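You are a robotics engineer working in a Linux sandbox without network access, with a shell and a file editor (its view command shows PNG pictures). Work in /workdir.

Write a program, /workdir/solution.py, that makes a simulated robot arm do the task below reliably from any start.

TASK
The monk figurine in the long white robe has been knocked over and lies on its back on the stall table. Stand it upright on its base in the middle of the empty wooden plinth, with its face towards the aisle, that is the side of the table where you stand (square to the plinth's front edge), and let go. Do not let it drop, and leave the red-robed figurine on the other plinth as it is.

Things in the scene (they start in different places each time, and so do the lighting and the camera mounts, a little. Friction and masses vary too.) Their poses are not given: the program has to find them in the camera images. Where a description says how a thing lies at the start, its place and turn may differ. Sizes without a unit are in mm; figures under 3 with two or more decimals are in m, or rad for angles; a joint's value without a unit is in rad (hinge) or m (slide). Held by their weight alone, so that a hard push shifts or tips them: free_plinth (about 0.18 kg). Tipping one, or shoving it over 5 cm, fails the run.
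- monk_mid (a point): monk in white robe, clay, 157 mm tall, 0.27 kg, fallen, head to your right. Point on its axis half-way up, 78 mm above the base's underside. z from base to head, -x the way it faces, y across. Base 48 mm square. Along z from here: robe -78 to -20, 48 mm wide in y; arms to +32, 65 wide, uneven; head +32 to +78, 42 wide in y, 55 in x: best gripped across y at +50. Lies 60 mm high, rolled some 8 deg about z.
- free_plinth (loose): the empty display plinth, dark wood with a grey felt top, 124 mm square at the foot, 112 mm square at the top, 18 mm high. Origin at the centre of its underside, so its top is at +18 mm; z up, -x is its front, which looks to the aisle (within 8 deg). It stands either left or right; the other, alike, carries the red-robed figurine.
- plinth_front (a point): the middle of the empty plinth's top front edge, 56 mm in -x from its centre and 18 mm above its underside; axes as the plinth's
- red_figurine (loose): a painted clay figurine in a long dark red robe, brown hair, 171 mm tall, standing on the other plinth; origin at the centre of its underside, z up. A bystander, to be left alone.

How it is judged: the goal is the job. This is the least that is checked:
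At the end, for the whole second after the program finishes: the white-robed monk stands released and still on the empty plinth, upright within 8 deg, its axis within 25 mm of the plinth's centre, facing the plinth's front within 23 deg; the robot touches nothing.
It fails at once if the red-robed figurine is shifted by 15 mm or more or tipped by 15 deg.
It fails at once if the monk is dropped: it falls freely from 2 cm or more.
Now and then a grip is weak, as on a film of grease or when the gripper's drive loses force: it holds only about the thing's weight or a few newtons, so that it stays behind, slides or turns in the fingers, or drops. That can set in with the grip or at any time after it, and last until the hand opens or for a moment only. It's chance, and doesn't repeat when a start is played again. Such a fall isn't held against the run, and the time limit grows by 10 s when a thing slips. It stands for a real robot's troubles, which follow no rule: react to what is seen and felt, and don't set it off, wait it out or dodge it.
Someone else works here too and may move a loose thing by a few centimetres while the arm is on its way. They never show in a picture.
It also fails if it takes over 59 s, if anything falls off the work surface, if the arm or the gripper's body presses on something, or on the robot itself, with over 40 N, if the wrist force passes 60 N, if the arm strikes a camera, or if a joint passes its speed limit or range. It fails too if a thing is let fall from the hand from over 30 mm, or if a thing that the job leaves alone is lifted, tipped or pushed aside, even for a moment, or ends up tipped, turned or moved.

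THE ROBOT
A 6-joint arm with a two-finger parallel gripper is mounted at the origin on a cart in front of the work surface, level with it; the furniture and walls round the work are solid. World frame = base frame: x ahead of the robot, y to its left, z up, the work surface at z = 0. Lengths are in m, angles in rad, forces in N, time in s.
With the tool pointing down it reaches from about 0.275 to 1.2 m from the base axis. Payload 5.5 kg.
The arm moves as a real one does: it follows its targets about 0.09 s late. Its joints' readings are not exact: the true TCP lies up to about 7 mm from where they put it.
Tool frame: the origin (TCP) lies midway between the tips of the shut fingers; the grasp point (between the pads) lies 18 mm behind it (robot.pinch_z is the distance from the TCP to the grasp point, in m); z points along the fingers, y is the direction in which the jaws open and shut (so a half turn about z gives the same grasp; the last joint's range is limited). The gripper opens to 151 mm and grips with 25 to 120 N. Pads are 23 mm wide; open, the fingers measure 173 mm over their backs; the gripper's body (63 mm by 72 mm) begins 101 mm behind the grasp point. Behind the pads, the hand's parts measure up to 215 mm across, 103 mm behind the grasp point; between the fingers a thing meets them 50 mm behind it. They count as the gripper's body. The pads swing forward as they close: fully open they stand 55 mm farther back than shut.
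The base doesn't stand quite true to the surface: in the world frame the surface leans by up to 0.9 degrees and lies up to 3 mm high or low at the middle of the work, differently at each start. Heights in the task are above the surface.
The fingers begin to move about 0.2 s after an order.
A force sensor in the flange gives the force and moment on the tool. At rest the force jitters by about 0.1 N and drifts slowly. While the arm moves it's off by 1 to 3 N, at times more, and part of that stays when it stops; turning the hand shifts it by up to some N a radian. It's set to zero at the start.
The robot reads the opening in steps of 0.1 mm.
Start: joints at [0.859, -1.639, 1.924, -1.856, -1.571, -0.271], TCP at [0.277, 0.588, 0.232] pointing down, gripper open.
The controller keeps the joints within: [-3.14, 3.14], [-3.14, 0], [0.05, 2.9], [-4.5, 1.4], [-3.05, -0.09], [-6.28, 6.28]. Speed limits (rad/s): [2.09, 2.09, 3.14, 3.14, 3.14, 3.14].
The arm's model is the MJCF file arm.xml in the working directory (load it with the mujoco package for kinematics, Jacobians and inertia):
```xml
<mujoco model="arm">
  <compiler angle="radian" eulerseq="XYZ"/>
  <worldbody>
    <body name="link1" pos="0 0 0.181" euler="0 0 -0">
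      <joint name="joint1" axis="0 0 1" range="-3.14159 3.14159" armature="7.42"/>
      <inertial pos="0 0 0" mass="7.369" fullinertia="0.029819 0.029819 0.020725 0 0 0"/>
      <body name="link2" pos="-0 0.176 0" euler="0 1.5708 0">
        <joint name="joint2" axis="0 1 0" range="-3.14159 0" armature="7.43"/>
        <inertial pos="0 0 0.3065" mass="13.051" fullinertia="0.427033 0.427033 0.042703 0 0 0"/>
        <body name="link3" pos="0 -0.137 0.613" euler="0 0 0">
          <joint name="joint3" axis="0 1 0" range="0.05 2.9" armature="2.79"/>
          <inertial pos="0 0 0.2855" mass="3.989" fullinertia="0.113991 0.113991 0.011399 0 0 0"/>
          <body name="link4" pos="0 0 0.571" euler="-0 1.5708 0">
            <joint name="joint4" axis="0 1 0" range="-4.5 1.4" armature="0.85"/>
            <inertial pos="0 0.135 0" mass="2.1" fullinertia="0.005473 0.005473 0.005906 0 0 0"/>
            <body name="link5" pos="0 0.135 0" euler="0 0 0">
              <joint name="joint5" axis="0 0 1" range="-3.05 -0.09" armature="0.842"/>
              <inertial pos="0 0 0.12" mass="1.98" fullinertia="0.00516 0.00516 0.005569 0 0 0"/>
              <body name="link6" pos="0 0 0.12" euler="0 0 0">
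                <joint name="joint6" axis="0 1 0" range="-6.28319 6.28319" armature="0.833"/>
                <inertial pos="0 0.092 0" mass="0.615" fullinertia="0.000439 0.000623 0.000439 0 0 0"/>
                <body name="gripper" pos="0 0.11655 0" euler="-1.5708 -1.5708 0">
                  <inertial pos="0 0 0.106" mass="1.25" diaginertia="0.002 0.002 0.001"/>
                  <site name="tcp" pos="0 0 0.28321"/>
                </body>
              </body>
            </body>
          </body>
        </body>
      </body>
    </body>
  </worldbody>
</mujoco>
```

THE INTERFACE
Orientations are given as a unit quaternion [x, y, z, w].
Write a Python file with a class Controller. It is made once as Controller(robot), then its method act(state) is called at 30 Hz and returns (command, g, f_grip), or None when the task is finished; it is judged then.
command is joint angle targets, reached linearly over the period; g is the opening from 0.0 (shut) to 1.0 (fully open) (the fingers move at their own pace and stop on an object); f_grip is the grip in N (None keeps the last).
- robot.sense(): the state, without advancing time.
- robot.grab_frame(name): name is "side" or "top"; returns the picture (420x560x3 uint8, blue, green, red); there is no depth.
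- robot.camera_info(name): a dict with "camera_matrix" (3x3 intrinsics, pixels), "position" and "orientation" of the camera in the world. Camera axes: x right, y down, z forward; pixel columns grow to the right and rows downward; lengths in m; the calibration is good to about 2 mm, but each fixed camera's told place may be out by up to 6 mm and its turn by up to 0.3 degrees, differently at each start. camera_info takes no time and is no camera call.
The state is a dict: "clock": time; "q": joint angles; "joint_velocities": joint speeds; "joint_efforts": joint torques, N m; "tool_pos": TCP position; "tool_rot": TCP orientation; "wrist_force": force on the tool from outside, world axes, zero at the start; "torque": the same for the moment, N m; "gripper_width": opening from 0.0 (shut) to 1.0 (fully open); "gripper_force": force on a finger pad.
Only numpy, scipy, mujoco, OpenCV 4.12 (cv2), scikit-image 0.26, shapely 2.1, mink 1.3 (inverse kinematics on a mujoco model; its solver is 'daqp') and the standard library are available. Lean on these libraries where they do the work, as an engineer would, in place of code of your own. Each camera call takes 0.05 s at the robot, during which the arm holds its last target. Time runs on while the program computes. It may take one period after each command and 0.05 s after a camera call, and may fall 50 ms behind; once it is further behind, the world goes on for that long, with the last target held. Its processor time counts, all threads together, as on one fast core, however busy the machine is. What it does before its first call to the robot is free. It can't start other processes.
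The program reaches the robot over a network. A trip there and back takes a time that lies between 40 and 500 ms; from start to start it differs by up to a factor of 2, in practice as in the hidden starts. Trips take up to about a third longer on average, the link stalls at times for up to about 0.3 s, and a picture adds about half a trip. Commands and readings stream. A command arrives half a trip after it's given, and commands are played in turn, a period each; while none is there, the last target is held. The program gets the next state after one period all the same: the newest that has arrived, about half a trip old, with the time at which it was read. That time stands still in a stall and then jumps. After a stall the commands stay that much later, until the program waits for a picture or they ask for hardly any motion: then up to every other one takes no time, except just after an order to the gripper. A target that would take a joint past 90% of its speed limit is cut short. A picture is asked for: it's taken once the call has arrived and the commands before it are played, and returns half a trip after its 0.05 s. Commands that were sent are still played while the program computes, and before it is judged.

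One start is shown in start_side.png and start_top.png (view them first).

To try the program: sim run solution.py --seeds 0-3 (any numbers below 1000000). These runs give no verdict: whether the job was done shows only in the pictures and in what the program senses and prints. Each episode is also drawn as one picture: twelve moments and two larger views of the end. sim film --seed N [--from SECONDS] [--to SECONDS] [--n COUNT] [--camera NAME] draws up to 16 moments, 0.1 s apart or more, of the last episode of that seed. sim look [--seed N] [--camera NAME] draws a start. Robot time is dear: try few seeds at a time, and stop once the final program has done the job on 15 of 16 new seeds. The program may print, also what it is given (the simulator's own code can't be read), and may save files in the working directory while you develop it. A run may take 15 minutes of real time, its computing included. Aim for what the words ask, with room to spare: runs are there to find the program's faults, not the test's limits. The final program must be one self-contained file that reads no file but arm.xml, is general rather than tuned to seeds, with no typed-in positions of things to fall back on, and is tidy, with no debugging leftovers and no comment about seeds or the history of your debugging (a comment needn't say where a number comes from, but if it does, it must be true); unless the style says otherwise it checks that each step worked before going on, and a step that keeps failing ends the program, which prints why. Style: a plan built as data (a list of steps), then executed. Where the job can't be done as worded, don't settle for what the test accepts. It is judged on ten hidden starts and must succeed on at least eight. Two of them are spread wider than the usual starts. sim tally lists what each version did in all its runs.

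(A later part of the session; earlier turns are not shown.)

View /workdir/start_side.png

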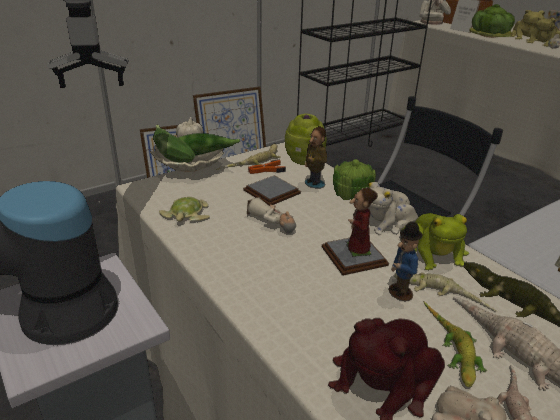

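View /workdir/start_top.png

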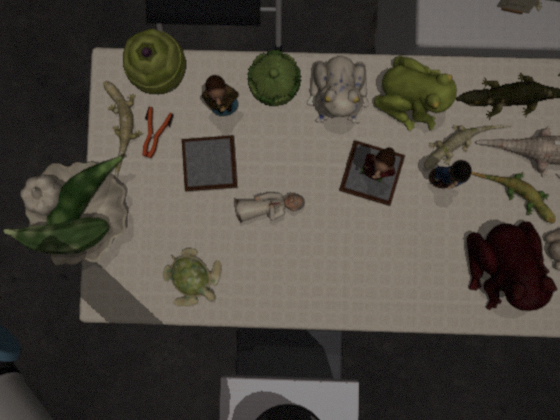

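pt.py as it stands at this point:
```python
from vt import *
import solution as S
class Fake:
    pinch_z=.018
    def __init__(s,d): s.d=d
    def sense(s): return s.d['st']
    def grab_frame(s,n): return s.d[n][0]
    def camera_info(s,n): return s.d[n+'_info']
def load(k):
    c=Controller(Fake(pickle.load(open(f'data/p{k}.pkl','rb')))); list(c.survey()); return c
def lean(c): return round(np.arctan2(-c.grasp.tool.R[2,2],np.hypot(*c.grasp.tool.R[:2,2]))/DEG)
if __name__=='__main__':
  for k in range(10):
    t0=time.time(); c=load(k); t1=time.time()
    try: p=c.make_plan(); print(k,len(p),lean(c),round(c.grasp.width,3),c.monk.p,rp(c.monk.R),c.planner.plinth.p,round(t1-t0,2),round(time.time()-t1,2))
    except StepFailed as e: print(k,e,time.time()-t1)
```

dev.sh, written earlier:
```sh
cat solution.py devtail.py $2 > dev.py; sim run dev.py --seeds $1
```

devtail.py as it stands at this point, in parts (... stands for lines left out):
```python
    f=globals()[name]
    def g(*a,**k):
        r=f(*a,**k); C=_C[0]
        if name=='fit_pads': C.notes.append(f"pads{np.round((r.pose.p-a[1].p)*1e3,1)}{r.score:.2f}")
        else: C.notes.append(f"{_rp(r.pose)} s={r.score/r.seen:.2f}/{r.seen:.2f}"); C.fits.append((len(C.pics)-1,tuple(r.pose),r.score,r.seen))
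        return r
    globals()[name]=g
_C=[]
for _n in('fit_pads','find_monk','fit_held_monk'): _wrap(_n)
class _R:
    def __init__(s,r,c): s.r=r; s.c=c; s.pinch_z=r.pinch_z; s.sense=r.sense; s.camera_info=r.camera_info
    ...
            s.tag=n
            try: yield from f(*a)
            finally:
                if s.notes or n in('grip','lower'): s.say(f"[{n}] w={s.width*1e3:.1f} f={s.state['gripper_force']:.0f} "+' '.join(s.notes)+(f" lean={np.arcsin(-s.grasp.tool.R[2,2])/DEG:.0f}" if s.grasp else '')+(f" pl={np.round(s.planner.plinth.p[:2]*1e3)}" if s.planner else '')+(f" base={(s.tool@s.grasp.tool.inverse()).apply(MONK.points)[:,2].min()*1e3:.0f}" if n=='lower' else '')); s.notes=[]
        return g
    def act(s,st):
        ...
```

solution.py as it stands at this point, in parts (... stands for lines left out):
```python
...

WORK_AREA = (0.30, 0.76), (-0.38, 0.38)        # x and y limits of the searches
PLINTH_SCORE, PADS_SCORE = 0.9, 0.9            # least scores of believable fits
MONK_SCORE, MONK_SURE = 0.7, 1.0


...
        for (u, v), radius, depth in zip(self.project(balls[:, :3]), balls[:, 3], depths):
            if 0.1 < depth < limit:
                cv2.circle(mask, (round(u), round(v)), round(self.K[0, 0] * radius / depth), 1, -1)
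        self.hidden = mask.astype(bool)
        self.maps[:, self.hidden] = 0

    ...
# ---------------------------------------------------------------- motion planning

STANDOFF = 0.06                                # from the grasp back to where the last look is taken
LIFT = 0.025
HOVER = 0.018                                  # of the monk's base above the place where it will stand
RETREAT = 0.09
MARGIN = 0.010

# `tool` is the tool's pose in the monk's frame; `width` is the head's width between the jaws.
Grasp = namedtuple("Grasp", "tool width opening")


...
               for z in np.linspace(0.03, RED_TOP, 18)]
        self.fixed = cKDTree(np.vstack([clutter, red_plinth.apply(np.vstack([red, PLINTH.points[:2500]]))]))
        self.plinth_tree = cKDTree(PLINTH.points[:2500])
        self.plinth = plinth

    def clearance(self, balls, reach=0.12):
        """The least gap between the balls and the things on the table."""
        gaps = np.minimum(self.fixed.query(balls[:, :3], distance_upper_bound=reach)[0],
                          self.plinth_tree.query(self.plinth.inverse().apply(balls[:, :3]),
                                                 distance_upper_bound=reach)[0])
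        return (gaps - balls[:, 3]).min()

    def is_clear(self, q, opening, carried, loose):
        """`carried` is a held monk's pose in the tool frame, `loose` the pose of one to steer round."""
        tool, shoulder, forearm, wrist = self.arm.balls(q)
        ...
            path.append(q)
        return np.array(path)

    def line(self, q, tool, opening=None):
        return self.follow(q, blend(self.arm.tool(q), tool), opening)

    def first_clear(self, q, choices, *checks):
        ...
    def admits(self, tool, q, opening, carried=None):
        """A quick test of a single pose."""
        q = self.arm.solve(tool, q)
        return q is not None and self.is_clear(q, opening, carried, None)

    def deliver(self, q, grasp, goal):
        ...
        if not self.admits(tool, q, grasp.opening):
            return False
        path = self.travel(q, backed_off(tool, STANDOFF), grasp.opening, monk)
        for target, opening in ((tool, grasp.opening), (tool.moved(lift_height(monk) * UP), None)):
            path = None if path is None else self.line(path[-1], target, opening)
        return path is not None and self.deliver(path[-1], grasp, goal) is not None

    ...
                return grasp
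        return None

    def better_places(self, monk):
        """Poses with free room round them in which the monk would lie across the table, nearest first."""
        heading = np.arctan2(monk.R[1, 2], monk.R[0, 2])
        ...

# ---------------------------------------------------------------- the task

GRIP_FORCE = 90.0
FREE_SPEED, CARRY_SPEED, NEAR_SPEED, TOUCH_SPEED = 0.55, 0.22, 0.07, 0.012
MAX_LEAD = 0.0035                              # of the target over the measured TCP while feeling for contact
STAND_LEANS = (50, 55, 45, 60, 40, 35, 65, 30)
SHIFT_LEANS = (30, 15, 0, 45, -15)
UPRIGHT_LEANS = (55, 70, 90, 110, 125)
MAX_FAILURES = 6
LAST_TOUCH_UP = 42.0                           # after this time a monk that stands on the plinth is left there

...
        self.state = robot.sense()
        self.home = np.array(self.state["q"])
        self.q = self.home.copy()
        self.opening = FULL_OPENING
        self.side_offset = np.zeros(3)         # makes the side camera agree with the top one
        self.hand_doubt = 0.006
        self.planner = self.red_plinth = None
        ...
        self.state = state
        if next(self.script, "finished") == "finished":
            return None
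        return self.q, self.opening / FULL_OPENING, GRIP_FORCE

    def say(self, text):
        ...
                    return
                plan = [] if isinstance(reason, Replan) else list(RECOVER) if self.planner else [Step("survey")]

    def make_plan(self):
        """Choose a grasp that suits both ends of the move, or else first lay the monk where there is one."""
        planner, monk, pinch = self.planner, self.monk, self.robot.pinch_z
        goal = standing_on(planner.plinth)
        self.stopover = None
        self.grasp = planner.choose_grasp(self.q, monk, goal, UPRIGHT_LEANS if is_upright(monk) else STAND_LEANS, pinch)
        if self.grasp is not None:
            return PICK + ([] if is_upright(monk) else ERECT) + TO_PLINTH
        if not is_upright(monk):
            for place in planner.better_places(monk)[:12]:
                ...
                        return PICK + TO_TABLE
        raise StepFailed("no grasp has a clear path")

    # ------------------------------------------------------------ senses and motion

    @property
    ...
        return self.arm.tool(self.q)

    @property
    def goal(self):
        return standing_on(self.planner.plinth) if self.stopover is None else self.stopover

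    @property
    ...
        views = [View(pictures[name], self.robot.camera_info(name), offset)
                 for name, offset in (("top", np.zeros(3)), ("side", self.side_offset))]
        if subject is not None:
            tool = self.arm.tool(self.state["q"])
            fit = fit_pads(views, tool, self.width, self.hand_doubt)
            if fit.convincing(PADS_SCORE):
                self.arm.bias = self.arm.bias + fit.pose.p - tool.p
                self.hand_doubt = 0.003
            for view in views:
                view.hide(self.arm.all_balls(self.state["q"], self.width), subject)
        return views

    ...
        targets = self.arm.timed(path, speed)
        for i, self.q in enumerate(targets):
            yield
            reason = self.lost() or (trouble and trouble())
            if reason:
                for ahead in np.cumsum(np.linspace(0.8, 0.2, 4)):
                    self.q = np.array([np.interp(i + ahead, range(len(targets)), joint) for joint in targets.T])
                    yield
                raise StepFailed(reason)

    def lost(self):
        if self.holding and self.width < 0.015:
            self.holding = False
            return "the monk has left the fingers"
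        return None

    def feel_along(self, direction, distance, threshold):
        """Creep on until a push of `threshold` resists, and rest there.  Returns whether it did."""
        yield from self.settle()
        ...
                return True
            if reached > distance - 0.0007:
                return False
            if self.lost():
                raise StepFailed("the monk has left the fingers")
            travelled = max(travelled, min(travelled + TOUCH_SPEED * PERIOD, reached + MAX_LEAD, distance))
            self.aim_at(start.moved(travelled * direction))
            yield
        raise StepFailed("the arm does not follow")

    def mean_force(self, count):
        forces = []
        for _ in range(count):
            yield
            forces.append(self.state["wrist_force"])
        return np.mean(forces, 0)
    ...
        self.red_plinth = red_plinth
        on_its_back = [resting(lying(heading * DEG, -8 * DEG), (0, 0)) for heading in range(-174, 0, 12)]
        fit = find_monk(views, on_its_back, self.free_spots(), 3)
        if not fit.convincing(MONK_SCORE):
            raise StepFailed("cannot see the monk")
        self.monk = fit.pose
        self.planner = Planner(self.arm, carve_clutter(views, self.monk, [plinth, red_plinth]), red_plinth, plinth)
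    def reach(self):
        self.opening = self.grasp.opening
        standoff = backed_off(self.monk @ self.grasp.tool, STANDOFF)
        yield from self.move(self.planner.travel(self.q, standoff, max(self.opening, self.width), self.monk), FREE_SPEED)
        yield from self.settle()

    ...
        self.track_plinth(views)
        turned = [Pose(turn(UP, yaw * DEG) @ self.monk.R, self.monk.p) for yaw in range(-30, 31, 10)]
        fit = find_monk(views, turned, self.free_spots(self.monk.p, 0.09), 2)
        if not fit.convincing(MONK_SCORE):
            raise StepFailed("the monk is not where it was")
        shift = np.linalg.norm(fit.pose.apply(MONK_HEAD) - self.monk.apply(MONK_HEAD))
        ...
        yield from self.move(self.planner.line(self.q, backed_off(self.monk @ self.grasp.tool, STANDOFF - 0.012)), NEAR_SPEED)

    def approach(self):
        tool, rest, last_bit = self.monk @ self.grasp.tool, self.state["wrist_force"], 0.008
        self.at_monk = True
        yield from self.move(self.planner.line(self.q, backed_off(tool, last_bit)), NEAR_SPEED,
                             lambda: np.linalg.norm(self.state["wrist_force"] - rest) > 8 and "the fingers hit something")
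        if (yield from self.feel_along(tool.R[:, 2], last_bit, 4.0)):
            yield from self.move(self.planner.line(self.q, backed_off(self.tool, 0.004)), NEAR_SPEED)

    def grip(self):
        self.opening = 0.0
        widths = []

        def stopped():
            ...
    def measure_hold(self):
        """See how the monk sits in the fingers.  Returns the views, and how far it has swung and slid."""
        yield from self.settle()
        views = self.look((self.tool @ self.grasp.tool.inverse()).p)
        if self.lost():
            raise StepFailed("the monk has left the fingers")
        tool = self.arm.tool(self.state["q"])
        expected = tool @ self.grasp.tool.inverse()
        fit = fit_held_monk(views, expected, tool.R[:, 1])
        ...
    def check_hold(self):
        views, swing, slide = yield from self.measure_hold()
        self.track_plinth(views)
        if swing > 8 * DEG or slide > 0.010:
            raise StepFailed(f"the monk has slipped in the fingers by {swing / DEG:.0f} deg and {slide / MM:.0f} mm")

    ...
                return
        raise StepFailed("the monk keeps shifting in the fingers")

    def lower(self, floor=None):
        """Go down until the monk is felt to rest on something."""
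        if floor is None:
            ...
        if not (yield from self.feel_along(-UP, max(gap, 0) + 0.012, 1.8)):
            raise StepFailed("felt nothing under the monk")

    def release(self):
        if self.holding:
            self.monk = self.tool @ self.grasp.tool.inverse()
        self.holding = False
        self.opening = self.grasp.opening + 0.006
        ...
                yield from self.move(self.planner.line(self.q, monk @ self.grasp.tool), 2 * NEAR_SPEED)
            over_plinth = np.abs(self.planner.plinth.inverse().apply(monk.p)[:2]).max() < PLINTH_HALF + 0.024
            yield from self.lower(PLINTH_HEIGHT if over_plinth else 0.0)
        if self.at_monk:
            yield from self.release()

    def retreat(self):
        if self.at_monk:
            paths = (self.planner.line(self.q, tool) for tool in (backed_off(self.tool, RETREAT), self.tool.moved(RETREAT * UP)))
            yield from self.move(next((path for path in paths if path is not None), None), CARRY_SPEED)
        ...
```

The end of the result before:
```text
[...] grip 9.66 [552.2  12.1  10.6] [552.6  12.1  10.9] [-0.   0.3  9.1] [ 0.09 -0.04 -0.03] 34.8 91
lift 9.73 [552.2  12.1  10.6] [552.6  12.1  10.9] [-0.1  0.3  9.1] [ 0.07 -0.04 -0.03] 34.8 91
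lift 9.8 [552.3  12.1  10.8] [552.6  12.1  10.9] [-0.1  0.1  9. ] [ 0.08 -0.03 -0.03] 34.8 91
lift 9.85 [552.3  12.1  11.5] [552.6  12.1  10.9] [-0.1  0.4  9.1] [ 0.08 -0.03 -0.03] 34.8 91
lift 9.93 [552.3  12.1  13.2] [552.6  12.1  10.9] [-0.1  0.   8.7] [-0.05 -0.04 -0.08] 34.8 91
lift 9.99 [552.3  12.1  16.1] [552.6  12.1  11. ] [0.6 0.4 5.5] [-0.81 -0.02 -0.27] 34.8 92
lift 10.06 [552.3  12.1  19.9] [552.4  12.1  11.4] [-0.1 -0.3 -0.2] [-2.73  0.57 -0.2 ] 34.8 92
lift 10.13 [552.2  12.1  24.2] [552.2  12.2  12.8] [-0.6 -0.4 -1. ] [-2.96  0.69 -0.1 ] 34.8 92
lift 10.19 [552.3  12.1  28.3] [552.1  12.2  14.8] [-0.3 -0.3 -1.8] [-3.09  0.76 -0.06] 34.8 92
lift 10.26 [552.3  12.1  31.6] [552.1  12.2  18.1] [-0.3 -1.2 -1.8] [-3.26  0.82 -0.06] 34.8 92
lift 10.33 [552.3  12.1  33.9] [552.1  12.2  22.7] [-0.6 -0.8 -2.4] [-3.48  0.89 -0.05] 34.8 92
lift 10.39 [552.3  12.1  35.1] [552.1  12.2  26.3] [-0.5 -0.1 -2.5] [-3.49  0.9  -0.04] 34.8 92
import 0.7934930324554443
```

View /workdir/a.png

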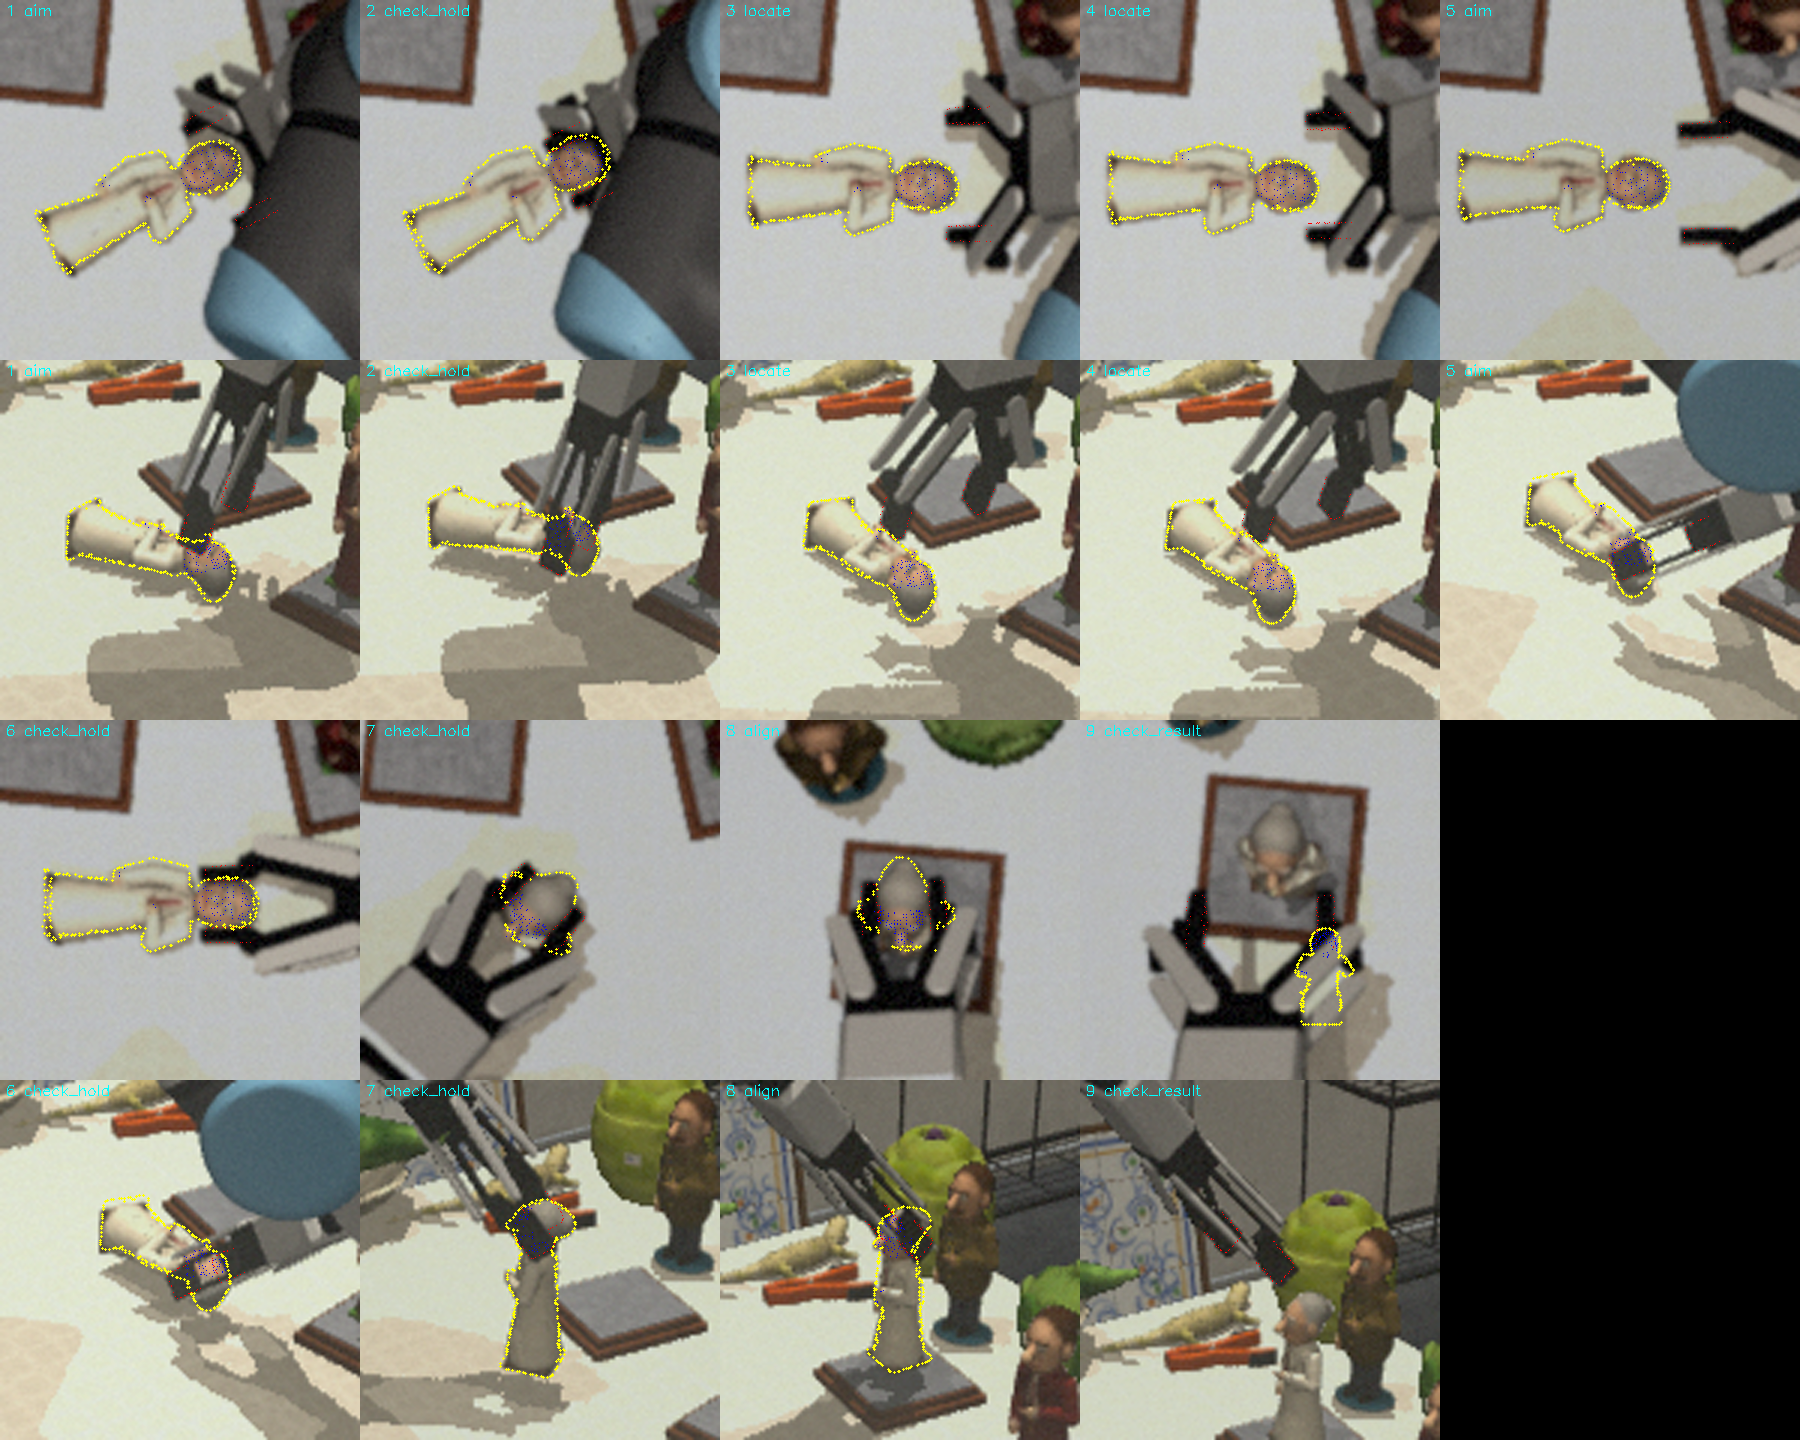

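```bash
cd /workdir; cat > ed.py <<'E'
s=open('solution.py').read()
def R(a,b,n=1):
    global s
    assert s.count(a)>=1,a
    s=s.replace(a,b)
def B(a,b,new):
    global s
    i=s.index(a); j=s.index(b,i); s=s[:i]+new+s[j:]
def save(): open('solution.py','w').write(s)
E
cat > e.py <<'E'
from ed import *
R("LIFT = 0.025","LIFT = 0.035")
R("MARGIN = 0.010\n","PLAN_MARGINS = 0.014, 0.008                    # clearance asked of a plan, the second if the first finds none\nRUN_MARGIN = 0.005\nPAD_ALLOWANCE = 0.008                          # the pads may come this much closer\n")
R("        self.plinth = plinth\n\n    def clearance","        self.plinth = plinth\n        self.margin = RUN_MARGIN\n\n    def clearance")
B("    def is_clear(","    def line(",'''    def room(self, q, opening, carried=None, loose=None):
        """The least clearance at `q`.  `carried` is a held monk's pose in the tool frame, and `loose`
        the pose of one to steer round."""
        tool, shoulder, forearm, wrist = self.arm.balls(q)
        tips = place_balls(tool, pad_balls(opening))
        body = np.vstack([forearm, wrist, place_balls(tool, linkage_balls(opening))])
        gaps = [gap_between(wrist, shoulder), (body[:, 2] - body[:, 3]).min(), self.clearance(tips) + PAD_ALLOWANCE]
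        if loose is not None:
            gaps.append(gap_between(np.vstack([tips, body]), place_balls(loose, MONK_BALLS)) + PAD_ALLOWANCE)
        if carried is not None:
            body = np.vstack([body, place_balls(tool @ carried, MONK_BALLS)])
        return min(self.clearance(body), *gaps)

    def follow(self, q, poses, *checks):
        """The joint path through `poses`, or None.  Given the arguments of `room`, it keeps the margin,
        or at least comes no closer to things than it starts."""
        margin = min(self.margin, self.room(q, *checks) - MM) if checks else None
        path = [q]
        for pose in poses[1:]:
            q = self.arm.solve(pose, q)
            if q is None or np.abs(q - path[-1]).max() > 0.6 or (checks and self.room(q, *checks) < margin):
                return None
            path.append(q)
        return np.array(path)

''')
R('''    def line(self, q, tool, opening=None):
        return self.follow(q, blend(self.arm.tool(q), tool), opening)''','''    def line(self, q, tool, *checks):
        return self.follow(q, blend(self.arm.tool(q), tool), *checks)''')
R("self.is_clear(q, opening, carried, None)","self.room(q, opening, carried) > self.margin")
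R('''        for target, opening in ((tool, grasp.opening), (tool.moved(lift_height(monk) * UP), None)):
            path = None if path is None else self.line(path[-1], target, opening)''','''        for target in (tool, tool.moved(lift_height(monk) * UP)):
            path = None if path is None else self.line(path[-1], target, grasp.opening)''')
B("    def better_places(","    def better_places(",'''    def choose(self, q, monk, pinch):
        """A grasp that suits both the monk's place and the plinth, and None.  Failing that, a grasp
        and a place on the table from where there is one."""
        goal = standing_on(self.plinth)
        try:
            for self.margin in PLAN_MARGINS:
                grasp = self.choose_grasp(q, monk, goal, UPRIGHT_LEANS if is_upright(monk) else STAND_LEANS, pinch)
                if grasp is not None:
                    return grasp, None
            for self.margin in PLAN_MARGINS:
                for place in [] if is_upright(monk) else self.better_places(monk)[:16]:
                    if self.choose_grasp(q, place, goal, STAND_LEANS[:3], pinch) is not None:
                        grasp = self.choose_grasp(q, monk, place, SHIFT_LEANS, pinch)
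                        if grasp is not None:
                            return grasp, place
        finally:
            self.margin = RUN_MARGIN
        raise StepFailed("no grasp has a clear path")

''')
B("    def make_plan(","    # ------------------------------------------------------------ senses",'''    def make_plan(self):
        self.grasp, self.stopover = self.planner.choose(self.q, self.monk, self.robot.pinch_z)
        if self.stopover is not None:
            self.say("no room to stand the monk up from here: moving it first")
            return PICK + TO_TABLE
        return PICK + ([] if is_upright(self.monk) else ERECT) + TO_PLINTH

''')
L='''STAND_LEANS = (50, 55, 45, 60, 40, 35, 65, 30)
SHIFT_LEANS = (30, 15, 0, 45, -15)
UPRIGHT_LEANS = (55, 70, 90, 110, 125)
'''
R(L,""); R("\n# `tool` is the tool's pose in the monk's","\n# Leans of the hand to try, in degrees (see head_grasp).\n"+L+"\n# `tool` is the tool's pose in the monk's")
R("standoff, max(self.opening, self.width), self.monk)","standoff, self.opening, self.monk)")
R('''            tool = self.arm.tool(self.state["q"])
            fit = fit_pads(''','''            tool, *links = self.arm.balls(self.state["q"])
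            for view in views:
                view.hide(np.vstack(links), tool.p)
            fit = fit_pads(''')
R('''                view.hide(self.arm.all_balls(self.state["q"], self.width), subject)''','''                view.hide(self.arm.all_balls(self.state["q"], self.width), subject)''')
R("self.hidden = mask.astype(bool)","self.hidden |= mask.astype(bool)")
R("NEAR_SPEED, TOUCH_SPEED = 0.55, 0.22, 0.07, 0.012","NEAR_SPEED, FEEL_SPEED = 0.55, 0.22, 0.07, 0.025")
R("MAX_LEAD = 0.0035 ","MAX_LEAD = 0.0018 ")
B("    def feel_along(","    def mean_force(",'''    def feel_along(self, direction, free, distance, threshold):
        """Move on until a push of `threshold` resists, and rest there; returns whether one did.
        Past the length `free` the target stays just ahead of the arm, which bounds the force."""
        yield from self.settle()
        rest = yield from self.mean_force(3)
        start, travelled = self.tool, 0.0
        for _ in range(300):
            reached = (self.arm.tool(self.state["q"]).p - start.p) @ direction
            if (rest - self.state["wrist_force"]) @ direction > threshold:
                travelled = reached + 0.0003
                self.aim_at(start.moved(travelled * direction))
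                yield from self.pause(0.35)
                if (rest - (yield from self.mean_force(3))) @ direction > 0.7 * threshold:
                    return True
            elif reached > distance - 0.0007:
                return False
            if self.lost():
                raise StepFailed("the monk has left the fingers")
            limit = min(max(free, reached + MAX_LEAD), distance)
            travelled = max(travelled, min(travelled + FEEL_SPEED * PERIOD, limit))
            self.aim_at(start.moved(travelled * direction))
            yield
        raise StepFailed("the arm does not follow")

''')
R("last_bit = self.monk @ self.grasp.tool, self.state[\"wrist_force\"], 0.008","last_bit = self.monk @ self.grasp.tool, self.state[\"wrist_force\"], 0.010")
R("self.feel_along(tool.R[:, 2], last_bit, 4.0)","self.feel_along(tool.R[:, 2], 0.005, last_bit, 4.0)")
B("    def lower(","    def release(",'''    def lower(self):
        """Go down until the monk is felt to rest on something."""
        gap = self.held_monk.apply(MONK.points)[:, 2].min() - self.floor_under(self.held_monk)
        if not (yield from self.feel_along(-UP, gap - 0.006, max(gap, 0) + 0.012, 1.8)):
            raise StepFailed("felt nothing under the monk")

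    def floor_under(self, monk):
        points = monk.apply(MONK.points)
        points = points[points[:, 2] < points[:, 2].min() + PLINTH_HEIGHT]
        over = [np.abs(plinth.inverse().apply(points)[:, :2]).max(1).min() < PLINTH_HALF
                for plinth in (self.planner.plinth, self.red_plinth)]
        return PLINTH_HEIGHT if any(over) else 0.0

''')
R('''    @property
    def goal(self):''','''    @property
    def held_monk(self):
        return self.tool @ self.grasp.tool.inverse()

    @property
    def goal(self):''')
B("        self.lost()\n        if self.holding:","        if self.at_monk:\n            yield from self.release()",'''        self.lost()
        if self.holding and is_upright(self.held_monk):
            monk = self.held_monk
            upright = turn(unit(np.cross(monk.R[:, 2], UP)), angle_between(monk.R[:, 2], UP)) @ monk.R
            monk = Pose(upright, monk.apply(MONK_HEAD) - upright @ MONK_HEAD)
            yield from self.move(self.planner.line(self.q, monk @ self.grasp.tool), 2 * NEAR_SPEED)
            yield from self.lower()
        elif self.holding:
            self.force = LIGHT_GRIP                # lets a sloping monk turn level as its head comes down
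            gap = self.held_monk.apply(MONK_HEAD)[2] - 0.030
            yield from self.feel_along(-UP, gap - 0.008 - self.floor_under(self.held_monk), gap + 0.006, 7.0)
''')
R("GRIP_FORCE = 90.0","FIRM_GRIP, LIGHT_GRIP = 90.0, 25.0")
R("FULL_OPENING, GRIP_FORCE","FULL_OPENING, self.force")
R("        self.opening = FULL_OPENING\n","        self.opening, self.force = FULL_OPENING, FIRM_GRIP\n")
R("        self.opening = 0.0\n","        self.opening, self.force = 0.0, FIRM_GRIP\n")
R("self.monk = self.tool @ self.grasp.tool.inverse()","self.monk = self.held_monk")
R("self.look((self.tool @ self.grasp.tool.inverse()).p)","self.look(self.held_monk.p)")
R("swing > 8 * DEG","swing > 9 * DEG")
R("MONK_SCORE, MONK_SURE = 0.7, 1.0","MONK_SCORE, MONK_SURE = 0.8, 1.15")
R('''        if not fit.convincing(MONK_SCORE):
            raise StepFailed("the monk is not standing''','''        if not fit.convincing(MONK_SURE):
            raise StepFailed("the monk is not standing''')
save()
t=open('devtail.py').read()
t=t.replace("'fit_held_monk'): _wrap","'fit_held_monk','refine_monk'): _wrap").replace("        if name=='fit_pads'","        if name=='refine_monk' and C.tag!='check_result': return r\n        if name=='fit_pads'").replace("{r.score:.2f}\")\n        else","{r.score/r.seen:.2f}/{r.seen:.2f}\")\n        else").replace("pl={np.round(s.planner.plinth.p[:2]*1e3)}","pl={_rp(s.planner.plinth)}")
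open('devtail.py','w').write(t)
E
python e.py; OMP_NUM_THREADS=1 python pt.py; sh dev.sh 5-10
```

```text
import 0.9178731441497803
0 14 45 0.039 [0.466 0.131 0.029] [-55.3 -10.3   1.8] [0.64  0.056 0.   ] 0.54 0.03
1 14 50 0.04 [0.589 0.044 0.022] [-106.4  -17.5    2.9] [ 0.542 -0.138  0.   ] 0.47 0.04
2 14 50 0.039 [0.479 0.092 0.025] [-71.6  -8.5   1. ] [0.589 0.239 0.   ] 0.51 0.03
  0.0 s  no room to stand the monk up from here: moving it first
3 11 15 0.04 [0.516 0.035 0.027] [-66.9 -11.7   1.5] [0.654 0.119 0.   ] 0.5 0.2
4 14 50 0.039 [0.548 0.032 0.025] [-129.4  -10.5    1.9] [0.557 0.232 0.   ] 0.48 0.03
5 14 50 0.039 [0.505 0.095 0.031] [-66.1  -8.4   0.6] [ 0.541 -0.213  0.   ] 0.49 0.03
6 14 50 0.039 [0.438 0.045 0.027] [-106.2   -9.9    1.1] [0.615 0.066 0.   ] 0.48 0.03
7 14 50 0.04 [ 0.437 -0.028  0.027] [-114.4  -12.     1.6] [0.631 0.187 0.   ] 0.52 0.03
8 14 50 0.039 [ 0.504 -0.1    0.027] [-89.3  -9.2   1.9] [0.628 0.065 0.   ] 0.49 0.04
9 14 50 0.04 [0.549 0.139 0.028] [-102.6  -14.1    1.7] [ 0.589 -0.122  0.   ] 0.52 0.03
seed 5: ran (22.19 s, 1.62 s of it while the program computed)
  peaks (forces smoothed over 0.04 s; joint_speed as a share of its limit): {'wrist_N': 10.24, 'joint_speed': 0.55}
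  printed:
      0.4 s  [survey] w=151.0 f=0 ly[585 -39  28][-95 -11   1] s=1.47/1.00 pl=up[ 530 -225    0][-3  0  0]
      5.2 s  [aim] w=65.5 f=0 pads[-5.3  3.5  1.9]2.27/0.98 ly[584 -41  27][-94 -16   0] s=1.52/0.93 lean=35 pl=up[ 531 -225    0][-4  0  0]
      8.3 s  [grip] w=35.0 f=91  lean=35 pl=up[ 531 -225    0][-4  0  0]
      9.9 s  [check_hold] w=34.8 f=92 pads[ 0.1 -1.8  3.3]1.90/1.00 ly[585 -40  61][-93 -13   5] s=1.42/0.73 lean=41 pl=up[ 530 -224    0][-4  0  0]
     12.2 s  [check_hold] w=34.8 f=92 pads[ 0.3  1.9 -4. ]1.70/1.00 up[582 -35 114][-51   4  -4] s=1.73/0.63 lean=35 pl=up[ 530 -225    0][-4  0  0]
     15.7 s  [align] w=34.8 f=92 pads[-0.6  2.8  0.1]1.84/1.00 up[ 533 -218  110][-5 -1 -3] s=1.61/0.70 lean=36 pl=up[ 529 -225    0][-3  0  0]
     18.4 s  [lower] w=34.8 f=93  lean=36 pl=up[ 529 -225    0][-3  0  0] base=15
     20.6 s  the monk stands 6 mm from the middle, turned 3 deg, leaning 1 deg
     20.6 s  [check_result] w=72.0 f=0 pads[ 1.2  0.2 -0.8]2.28/0.99 up[ 528 -230   95][-1  0 -1] s=1.46/0.96 lean=36 pl=up[ 530 -225    0][-4  0  0]
    log 3
seed 6: ran (44.58 s, 3.35 s of it while the program computed)
  peaks (forces smoothed over 0.04 s; joint_speed as a share of its limit): {'wrist_N': 34.0, 'joint_speed': 0.55}
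  printed:
      0.7 s  [survey] w=151.0 f=0 ly[542  32  27][-126  -10    2] s=1.39/1.00 pl=up[557 232   0][-2  0  0]
      4.9 s  [aim] w=65.4 f=0 pads[-3.8  0.4 -7. ]1.04/0.75 ly[544  33  13][-125  -28    1] s=1.51/0.57 lean=50 pl=up[556 232   0][-2  0  0]
      4.9 s  aim failed: the monk has moved by 14 mm
      7.8 s  [aim] w=67.0 f=0 pads[-0.4 -0.3 -0.9]1.10/0.64 ly[544  33  10][-126  -31    2] s=1.45/0.55 lean=50 pl=up[556 232   0][-2  0  0]
     12.6 s  [grip] w=35.1 f=92  lean=50 pl=up[556 232   0][-2  0  0]
     14.6 s  [check_hold] w=34.7 f=91 pads[ 0.1 -0.1 -0.2]0.98/0.50 ly[547  30  41][-128  -23    2] s=1.26/0.50 lean=50 pl=up[557 232   0][-2  0  0]
     17.5 s  [check_hold] w=34.7 f=91 pads[1.3 1.2 2.8]1.59/1.00 up[541  45 117][-72   1  -2] s=1.80/0.61 lean=48 pl=up[556 232   0][-2  0  0]
     17.5 s  check_hold failed: the monk has slipped in the fingers by 2 deg and 13 mm
     22.2 s  [lower] w=34.7 f=91  lean=48 pl=up[556 232   0][-2  0  0] base=-2
     24.9 s  [locate] w=73.6 f=0 pads[-0.3 -0.2  1.7]1.86/1.00 ly[509  82  14][ -48 -166  -11] s=0.89/0.90 up[539  37  76][-64   1  -1] s=1.67/1.00 lean=48 pl=up[556 232   0][-2  0  0]
     28.7 s  [aim] w=63.9 f=0 pads[ 0.3  0.6 -0.4]1.86/1.00 up[539  38  76][-63   0  -1] s=1.68/1.00 lean=55 pl=up[556 232   0][-1  0  0]
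     32.5 s  [grip] w=35.2 f=91  lean=55 pl=up[556 232   0][-1  0  0]
     34.6 s  [check_hold] w=35.1 f=92 pads[ 0.7 -0.5 -1.4]1.45/1.00 up[538  36 115][-63   0  -1] s=1.85/0.64 lean=56 pl=up[556 232   0][-2  0  0]
     37.9 s  [align] w=35.1 f=92 pads[-2.  -0.8  1.2]1.72/1.00 up[552 231 113][0 1 0] s=1.46/0.64 lean=55 pl=up[556 232   0][-1  0  0]
     40.3 s  [lower] w=35.1 f=93  lean=55 pl=up[556 232   0][-1  0  0] base=20
     43.0 s  the monk stands 4 mm from the middle, turned 2 deg, leaning 2 deg
     43.0 s  [check_result] w=69.9 f=0 pads[-1.5 -1.1  0.2]1.83/1.00 up[559 235  95][-4  0 -2] s=1.54/1.00 lean=55 pl=up[557 232   0][-1  0  0]
    log 5
seed 7: ran (25.48 s, 1.55 s of it while the program computed)
  peaks (forces smoothed over 0.04 s; joint_speed as a share of its limit): {'wrist_N': 8.91, 'joint_speed': 0.54}
  printed:
      0.7 s  [survey] w=151.0 f=0 ly[505  96  31][-66  -8   0] s=1.43/1.00 pl=up[ 542 -212    0][-4  0  0]
      5.4 s  [aim] w=65.2 f=0 pads[-0.6  1.8 -1.1]1.98/1.00 ly[504  95  32][-66  -8   0] s=1.40/0.95 lean=50 pl=up[ 542 -212    0][-4  0  0]
      9.1 s  [grip] w=34.6 f=92  lean=50 pl=up[ 542 -212    0][-4  0  0]
     11.1 s  [check_hold] w=34.5 f=92 pads[-0.7 -1.   0.4]1.94/1.00 ly[503  96  59][-66  -5   6] s=1.52/0.79 lean=56 pl=up[ 541 -213    0][-4  0  0]
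     13.9 s  [check_hold] w=34.5 f=93 pads[-2.2  0.5  0.9]1.80/1.00 up[500  99 114][-38   4  -3] s=1.86/0.70 lean=51 pl=up[ 541 -212    0][-4  0  0]
     17.8 s  [align] w=34.5 f=93 pads[ 1.5  2.5 -0.3]1.59/1.00 up[ 546 -209  111][-8 -1 -1] s=1.48/0.73 lean=53 pl=up[ 541 -213    0][-4  0  0]
     21.2 s  [lower] w=34.5 f=93  lean=53 pl=up[ 541 -213    0][-4  0  0] base=14
     23.9 s  the monk stands 8 mm from the middle, turned 1 deg, leaning 2 deg
     23.9 s  [check_result] w=71.2 f=0 pads[ 1.1 -0.3 -1.4]2.09/1.00 up[ 537 -219   94][-5  0 -1] s=1.50/1.00 lean=53 pl=up[ 541 -213    0][-4  0  0]
    log 4
seed 8: ran (52.27 s, 4.75 s of it while the program computed)
  peaks (forces smoothed over 0.04 s; joint_speed as a share of its limit): {'wrist_N': 28.91, 'joint_speed': 0.55}; upsets: ['white_monk was moved 16 mm at 3.6 s']
  printed:
      0.6 s  [survey] w=151.0 f=0 ly[438  45  28][-106   -9    1] s=1.42/1.00 pl=up[615  66   0][5 0 0]
      5.0 s  [aim] w=65.3 f=0 pads[-3.3  0.1  4.4]1.59/0.75 ly[447  58  27][-104  -10    1] s=1.36/0.71 lean=50 pl=up[615  66   0][4 0 0]
      5.0 s  aim failed: the monk has moved by 15 mm
      7.8 s  [aim] w=65.5 f=0 pads[-0.2 -0.1  0.7]1.59/0.76 ly[448  59  25][-107  -11    1] s=1.37/0.76 lean=50 pl=up[615  66   0][5 0 0]
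     11.0 s  [grip] w=49.8 f=0  lean=50 pl=up[615  66   0][5 0 0]
     11.0 s  grip failed: the fingers closed to 50 mm, which is not the head
     13.7 s  [locate] w=71.6 f=0 pads[-0.   0.3  0.3]1.60/0.75 ly[445  59  23][-105   -8   -3] s=1.36/0.79 up[637  33  97][138   0  -1] s=1.41/0.53 lean=50 pl=up[615  66   0][4 0 0]
     17.5 s  [aim] w=65.2 f=0 pads[-0.1 -0.7 -1.7]1.61/0.76 ly[449  61  22][-108   -1   -3] s=1.35/0.57 lean=50 pl=up[615  66   0][4 0 0]
     21.5 s  [grip] w=34.5 f=90  lean=50 pl=up[615  66   0][4 0 0]
     23.4 s  [check_hold] w=34.3 f=90 pads[-1.9  0.5 -1.4]1.39/0.64 ly[442  63  50][-107   -9    2] s=1.23/0.61 lean=55 pl=up[615  66   0][4 0 0]
     26.3 s  [check_hold] w=34.3 f=90 pads[ 2.  -0.3 -4.6]1.86/1.00 up[439  76 111][-56   1  -3] s=1.55/0.60 lean=53 pl=up[615  66   0][5 0 0]
     26.3 s  check_hold failed: the monk has slipped in the fingers by 3 deg and 12 mm
     30.4 s  [lower] w=34.3 f=91  lean=53 pl=up[615  66   0][5 0 0] base=-1
     33.0 s  [locate] w=70.2 f=0 pads[ 0.7 -0.8  1.2]2.02/1.00 ly[461 110  37][-119   68  -10] s=0.80/1.00 up[438  67  77][-58   0  -1] s=1.51/1.00 lean=53 pl=up[615  66   0][5 0 0]
     36.5 s  [aim] w=63.9 f=0 pads[-0.   1.2 -0.6]2.02/1.00 up[439  68  77][-54   0  -2] s=1.47/1.00 lean=55 pl=up[615  66   0][5 0 0]
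     40.1 s  [grip] w=35.1 f=91  lean=55 pl=up[615  66   0][5 0 0]
     42.1 s  [check_hold] w=35.0 f=92 pads[ 0.6 -0.9 -0.8]1.73/1.00 up[438  67 114][-54   0  -2] s=1.65/0.67 lean=54 pl=up[615  66   0][5 0 0]
     45.2 s  [align] w=35.0 f=92 pads[-4.8  0.6  0.5]1.76/1.00 up[616  70 109][ 4 -1 -2] s=1.48/0.67 lean=55 pl=up[613  67   0][5 0 0]
     48.2 s  [lower] w=35.0 f=93  lean=55 pl=up[613  67   0][5 0 0] base=15
     50.7 s  the monk stands 6 mm from the middle, turned 3 deg, leaning 1 deg
     50.7 s  [check_result] w=69.9 f=0 pads[ 1.4 -0.6 -0.7]2.17/1.00 up[612  61  95][3 1 0] s=1.42/1.00 lean=55 pl=up[615  66   0][5 0 0]
    log 6
seed 9: ran (27.34 s, 1.77 s of it while the program computed)
  peaks (forces smoothed over 0.04 s; joint_speed as a share of its limit): {'wrist_N': 30.07, 'joint_speed': 0.55}; upsets: ['white_monk was moved 22 mm at 3.3 s']
  printed:
      0.7 s  [survey] w=151.0 f=0 ly[450  89  26][-108  -10    2] s=1.43/1.00 pl=up[628 -63   0][5 0 0]
      4.8 s  [aim] w=65.4 f=0 pads[4.  4.7 6.6]1.47/0.74 ly[431  79  26][-107   -5    2] s=1.50/0.80 lean=50 pl=up[628 -63   0][5 0 0]
      4.8 s  aim failed: the monk has moved by 21 mm
      7.5 s  [aim] w=64.8 f=0 pads[0.4 0.6 1.6]1.48/0.75 ly[432  78  26][-108   -1    2] s=1.50/0.68 lean=50 pl=up[628 -63   0][5 0 0]
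     11.2 s  [grip] w=35.5 f=87  lean=50 pl=up[628 -63   0][5 0 0]
     13.3 s  [check_hold] w=35.3 f=89 pads[-1.1  1.2  2.1]1.43/0.66 ly[431  80  61][-107    1    1] s=1.34/0.61 lean=49 pl=up[628 -63   0][5 0 0]
     16.2 s  [check_hold] w=35.3 f=89 pads[ 0.5 -2.2 -7.9]1.61/1.00 up[424  81 104][-58   1   2] s=1.94/0.68 lean=50 pl=up[628 -63   0][5 0 0]
     19.9 s  [align] w=35.3 f=89 pads[-2.   0.9 -4.4]1.62/1.00 up[626 -58 108][ 2  0 -1] s=1.45/0.60 lean=50 pl=up[628 -64   0][5 0 0]
     23.2 s  [lower] w=35.3 f=90  lean=50 pl=up[628 -64   0][5 0 0] base=14
     25.8 s  the monk stands 3 mm from the middle, turned 2 deg, leaning 1 deg
     25.8 s  [check_result] w=70.2 f=0 pads[ 2.6 -0.4 -3.1]2.15/1.00 up[627 -66  93][ 3  1 -1] s=1.43/0.99 lean=50 pl=up[628 -63   0][5 0 0]
    log 7
seed 10: stopped at 59.00 s: out of time (59.0 s, 7.26 s of it while the program computed)
  peaks (forces smoothed over 0.04 s; joint_speed as a share of its limit): {'wrist_N': 49.03, 'joint_speed': 0.55}
  printed:
      0.6 s  [survey] w=151.0 f=0 ly[437 -28  28][-114  -12    2] s=1.09/1.00 pl=up[631 188   0][-5  0  0]
      6.1 s  [aim] w=65.6 f=0 pads[-1.8  6.4  4.6]1.16/0.76 ly[436 -27  22][-114  -11    1] s=1.29/0.63 lean=50 pl=up[631 188   0][-5  0  0]
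     10.7 s  [grip] w=34.1 f=91  lean=50 pl=up[631 188   0][-5  0  0]
     12.6 s  [check_hold] w=33.8 f=92 pads[-0.6  1.  -0.3]0.88/0.56 ly[431 -29  10][-112  -10   19] s=1.17/0.65 lean=68 pl=up[631 187   0][-5  0  0]
     12.6 s  check_hold failed: the monk has slipped in the fingers by 18 deg and 30 mm
     21.4 s  [locate] w=71.4 f=0 pads[ 0.1 -0.5 -1.2]1.25/0.76 ly[438 -30  27][-111  -12    3] s=1.20/0.69 up[ 585 -191  102][34 -1  0] s=0.65/1.00 pads[-0.9 -0.3 -2.8]1.47/0.75 ly[440 -31  27][-113  -10    2] s=1.04/1.00 up[594 158  84][-146   -1    0] s=0.63/1.00 lean=68 pl=up[631 188   0][-6  0  0]
     28.5 s  [aim] w=65.4 f=0 pads[1.1 1.2 1.8]1.15/0.76 ly[438 -31  22][-112   -9    1] s=1.22/0.67 lean=50 pl=up[631 187   0][-5  0  0]
     32.1 s  [grip] w=34.8 f=105  lean=50 pl=up[631 187   0][-5  0  0]
     34.1 s  [check_hold] w=34.5 f=91 pads[-1.3  0.2  1.3]0.89/0.61 ly[433 -34   7][-111   -6   25] s=1.28/0.64 lean=74 pl=up[631 188   0][-5  0  0]
     34.1 s  check_hold failed: the monk has slipped in the fingers by 24 deg and 28 mm
     38.1 s  [locate] w=71.3 f=0 pads[-0.1 -0.5  0.6]1.29/0.75 ly[441 -33  28][-111   -8    2] s=1.19/0.71 up[ 594 -196   86][45  0  0] s=0.64/1.00 lean=74 pl=up[630 188   0][-5  0  0]
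     41.9 s  [aim] w=65.3 f=0 pads[-0.1  0.1 -1.1]1.11/0.76 ly[441 -33  25][-112   -8    1] s=1.24/0.71 lean=50 pl=up[630 188   0][-5  0  0]
     45.6 s  [grip] w=34.8 f=89  lean=50 pl=up[630 188   0][-5  0  0]
     47.5 s  [check_hold] w=34.7 f=90 pads[-0.9  0.5 -0.1]0.96/0.64 ly[439 -32  56][-111   -6    3] s=1.14/0.62 lean=53 pl=up[631 188   0][-5  0  0]
     50.4 s  [check_hold] w=34.7 f=90 pads[ 0.2 -1.3 -3. ]1.00/1.00 up[436 -24 107][-71   1  -2] s=1.69/0.62 lean=51 pl=up[631 187   0][-5  0  0]
     54.1 s  [align] w=34.7 f=90 pads[-2.6 -2.4  0.2]1.17/1.00 up[633 191 112][-3 -2 -3] s=1.35/0.58 lean=53 pl=up[629 188   0][-6  0  0]
     56.7 s  [lower] w=34.7 f=91  lean=53 pl=up[629 188   0][-6  0  0] base=17
    log 8
seed 5 drawn, picture: /workdir/pics/film_20_5.png
seed 6 drawn, picture: /workdir/pics/film_20_6.png
seed 7 drawn, picture: /workdir/pics/film_20_7.png
seed 8 drawn, picture: /workdir/pics/film_20_8.png
seed 9 drawn, picture: /workdir/pics/film_20_9.png
seed 10 drawn, picture: /workdir/pics/film_20_10.png
6 run
```

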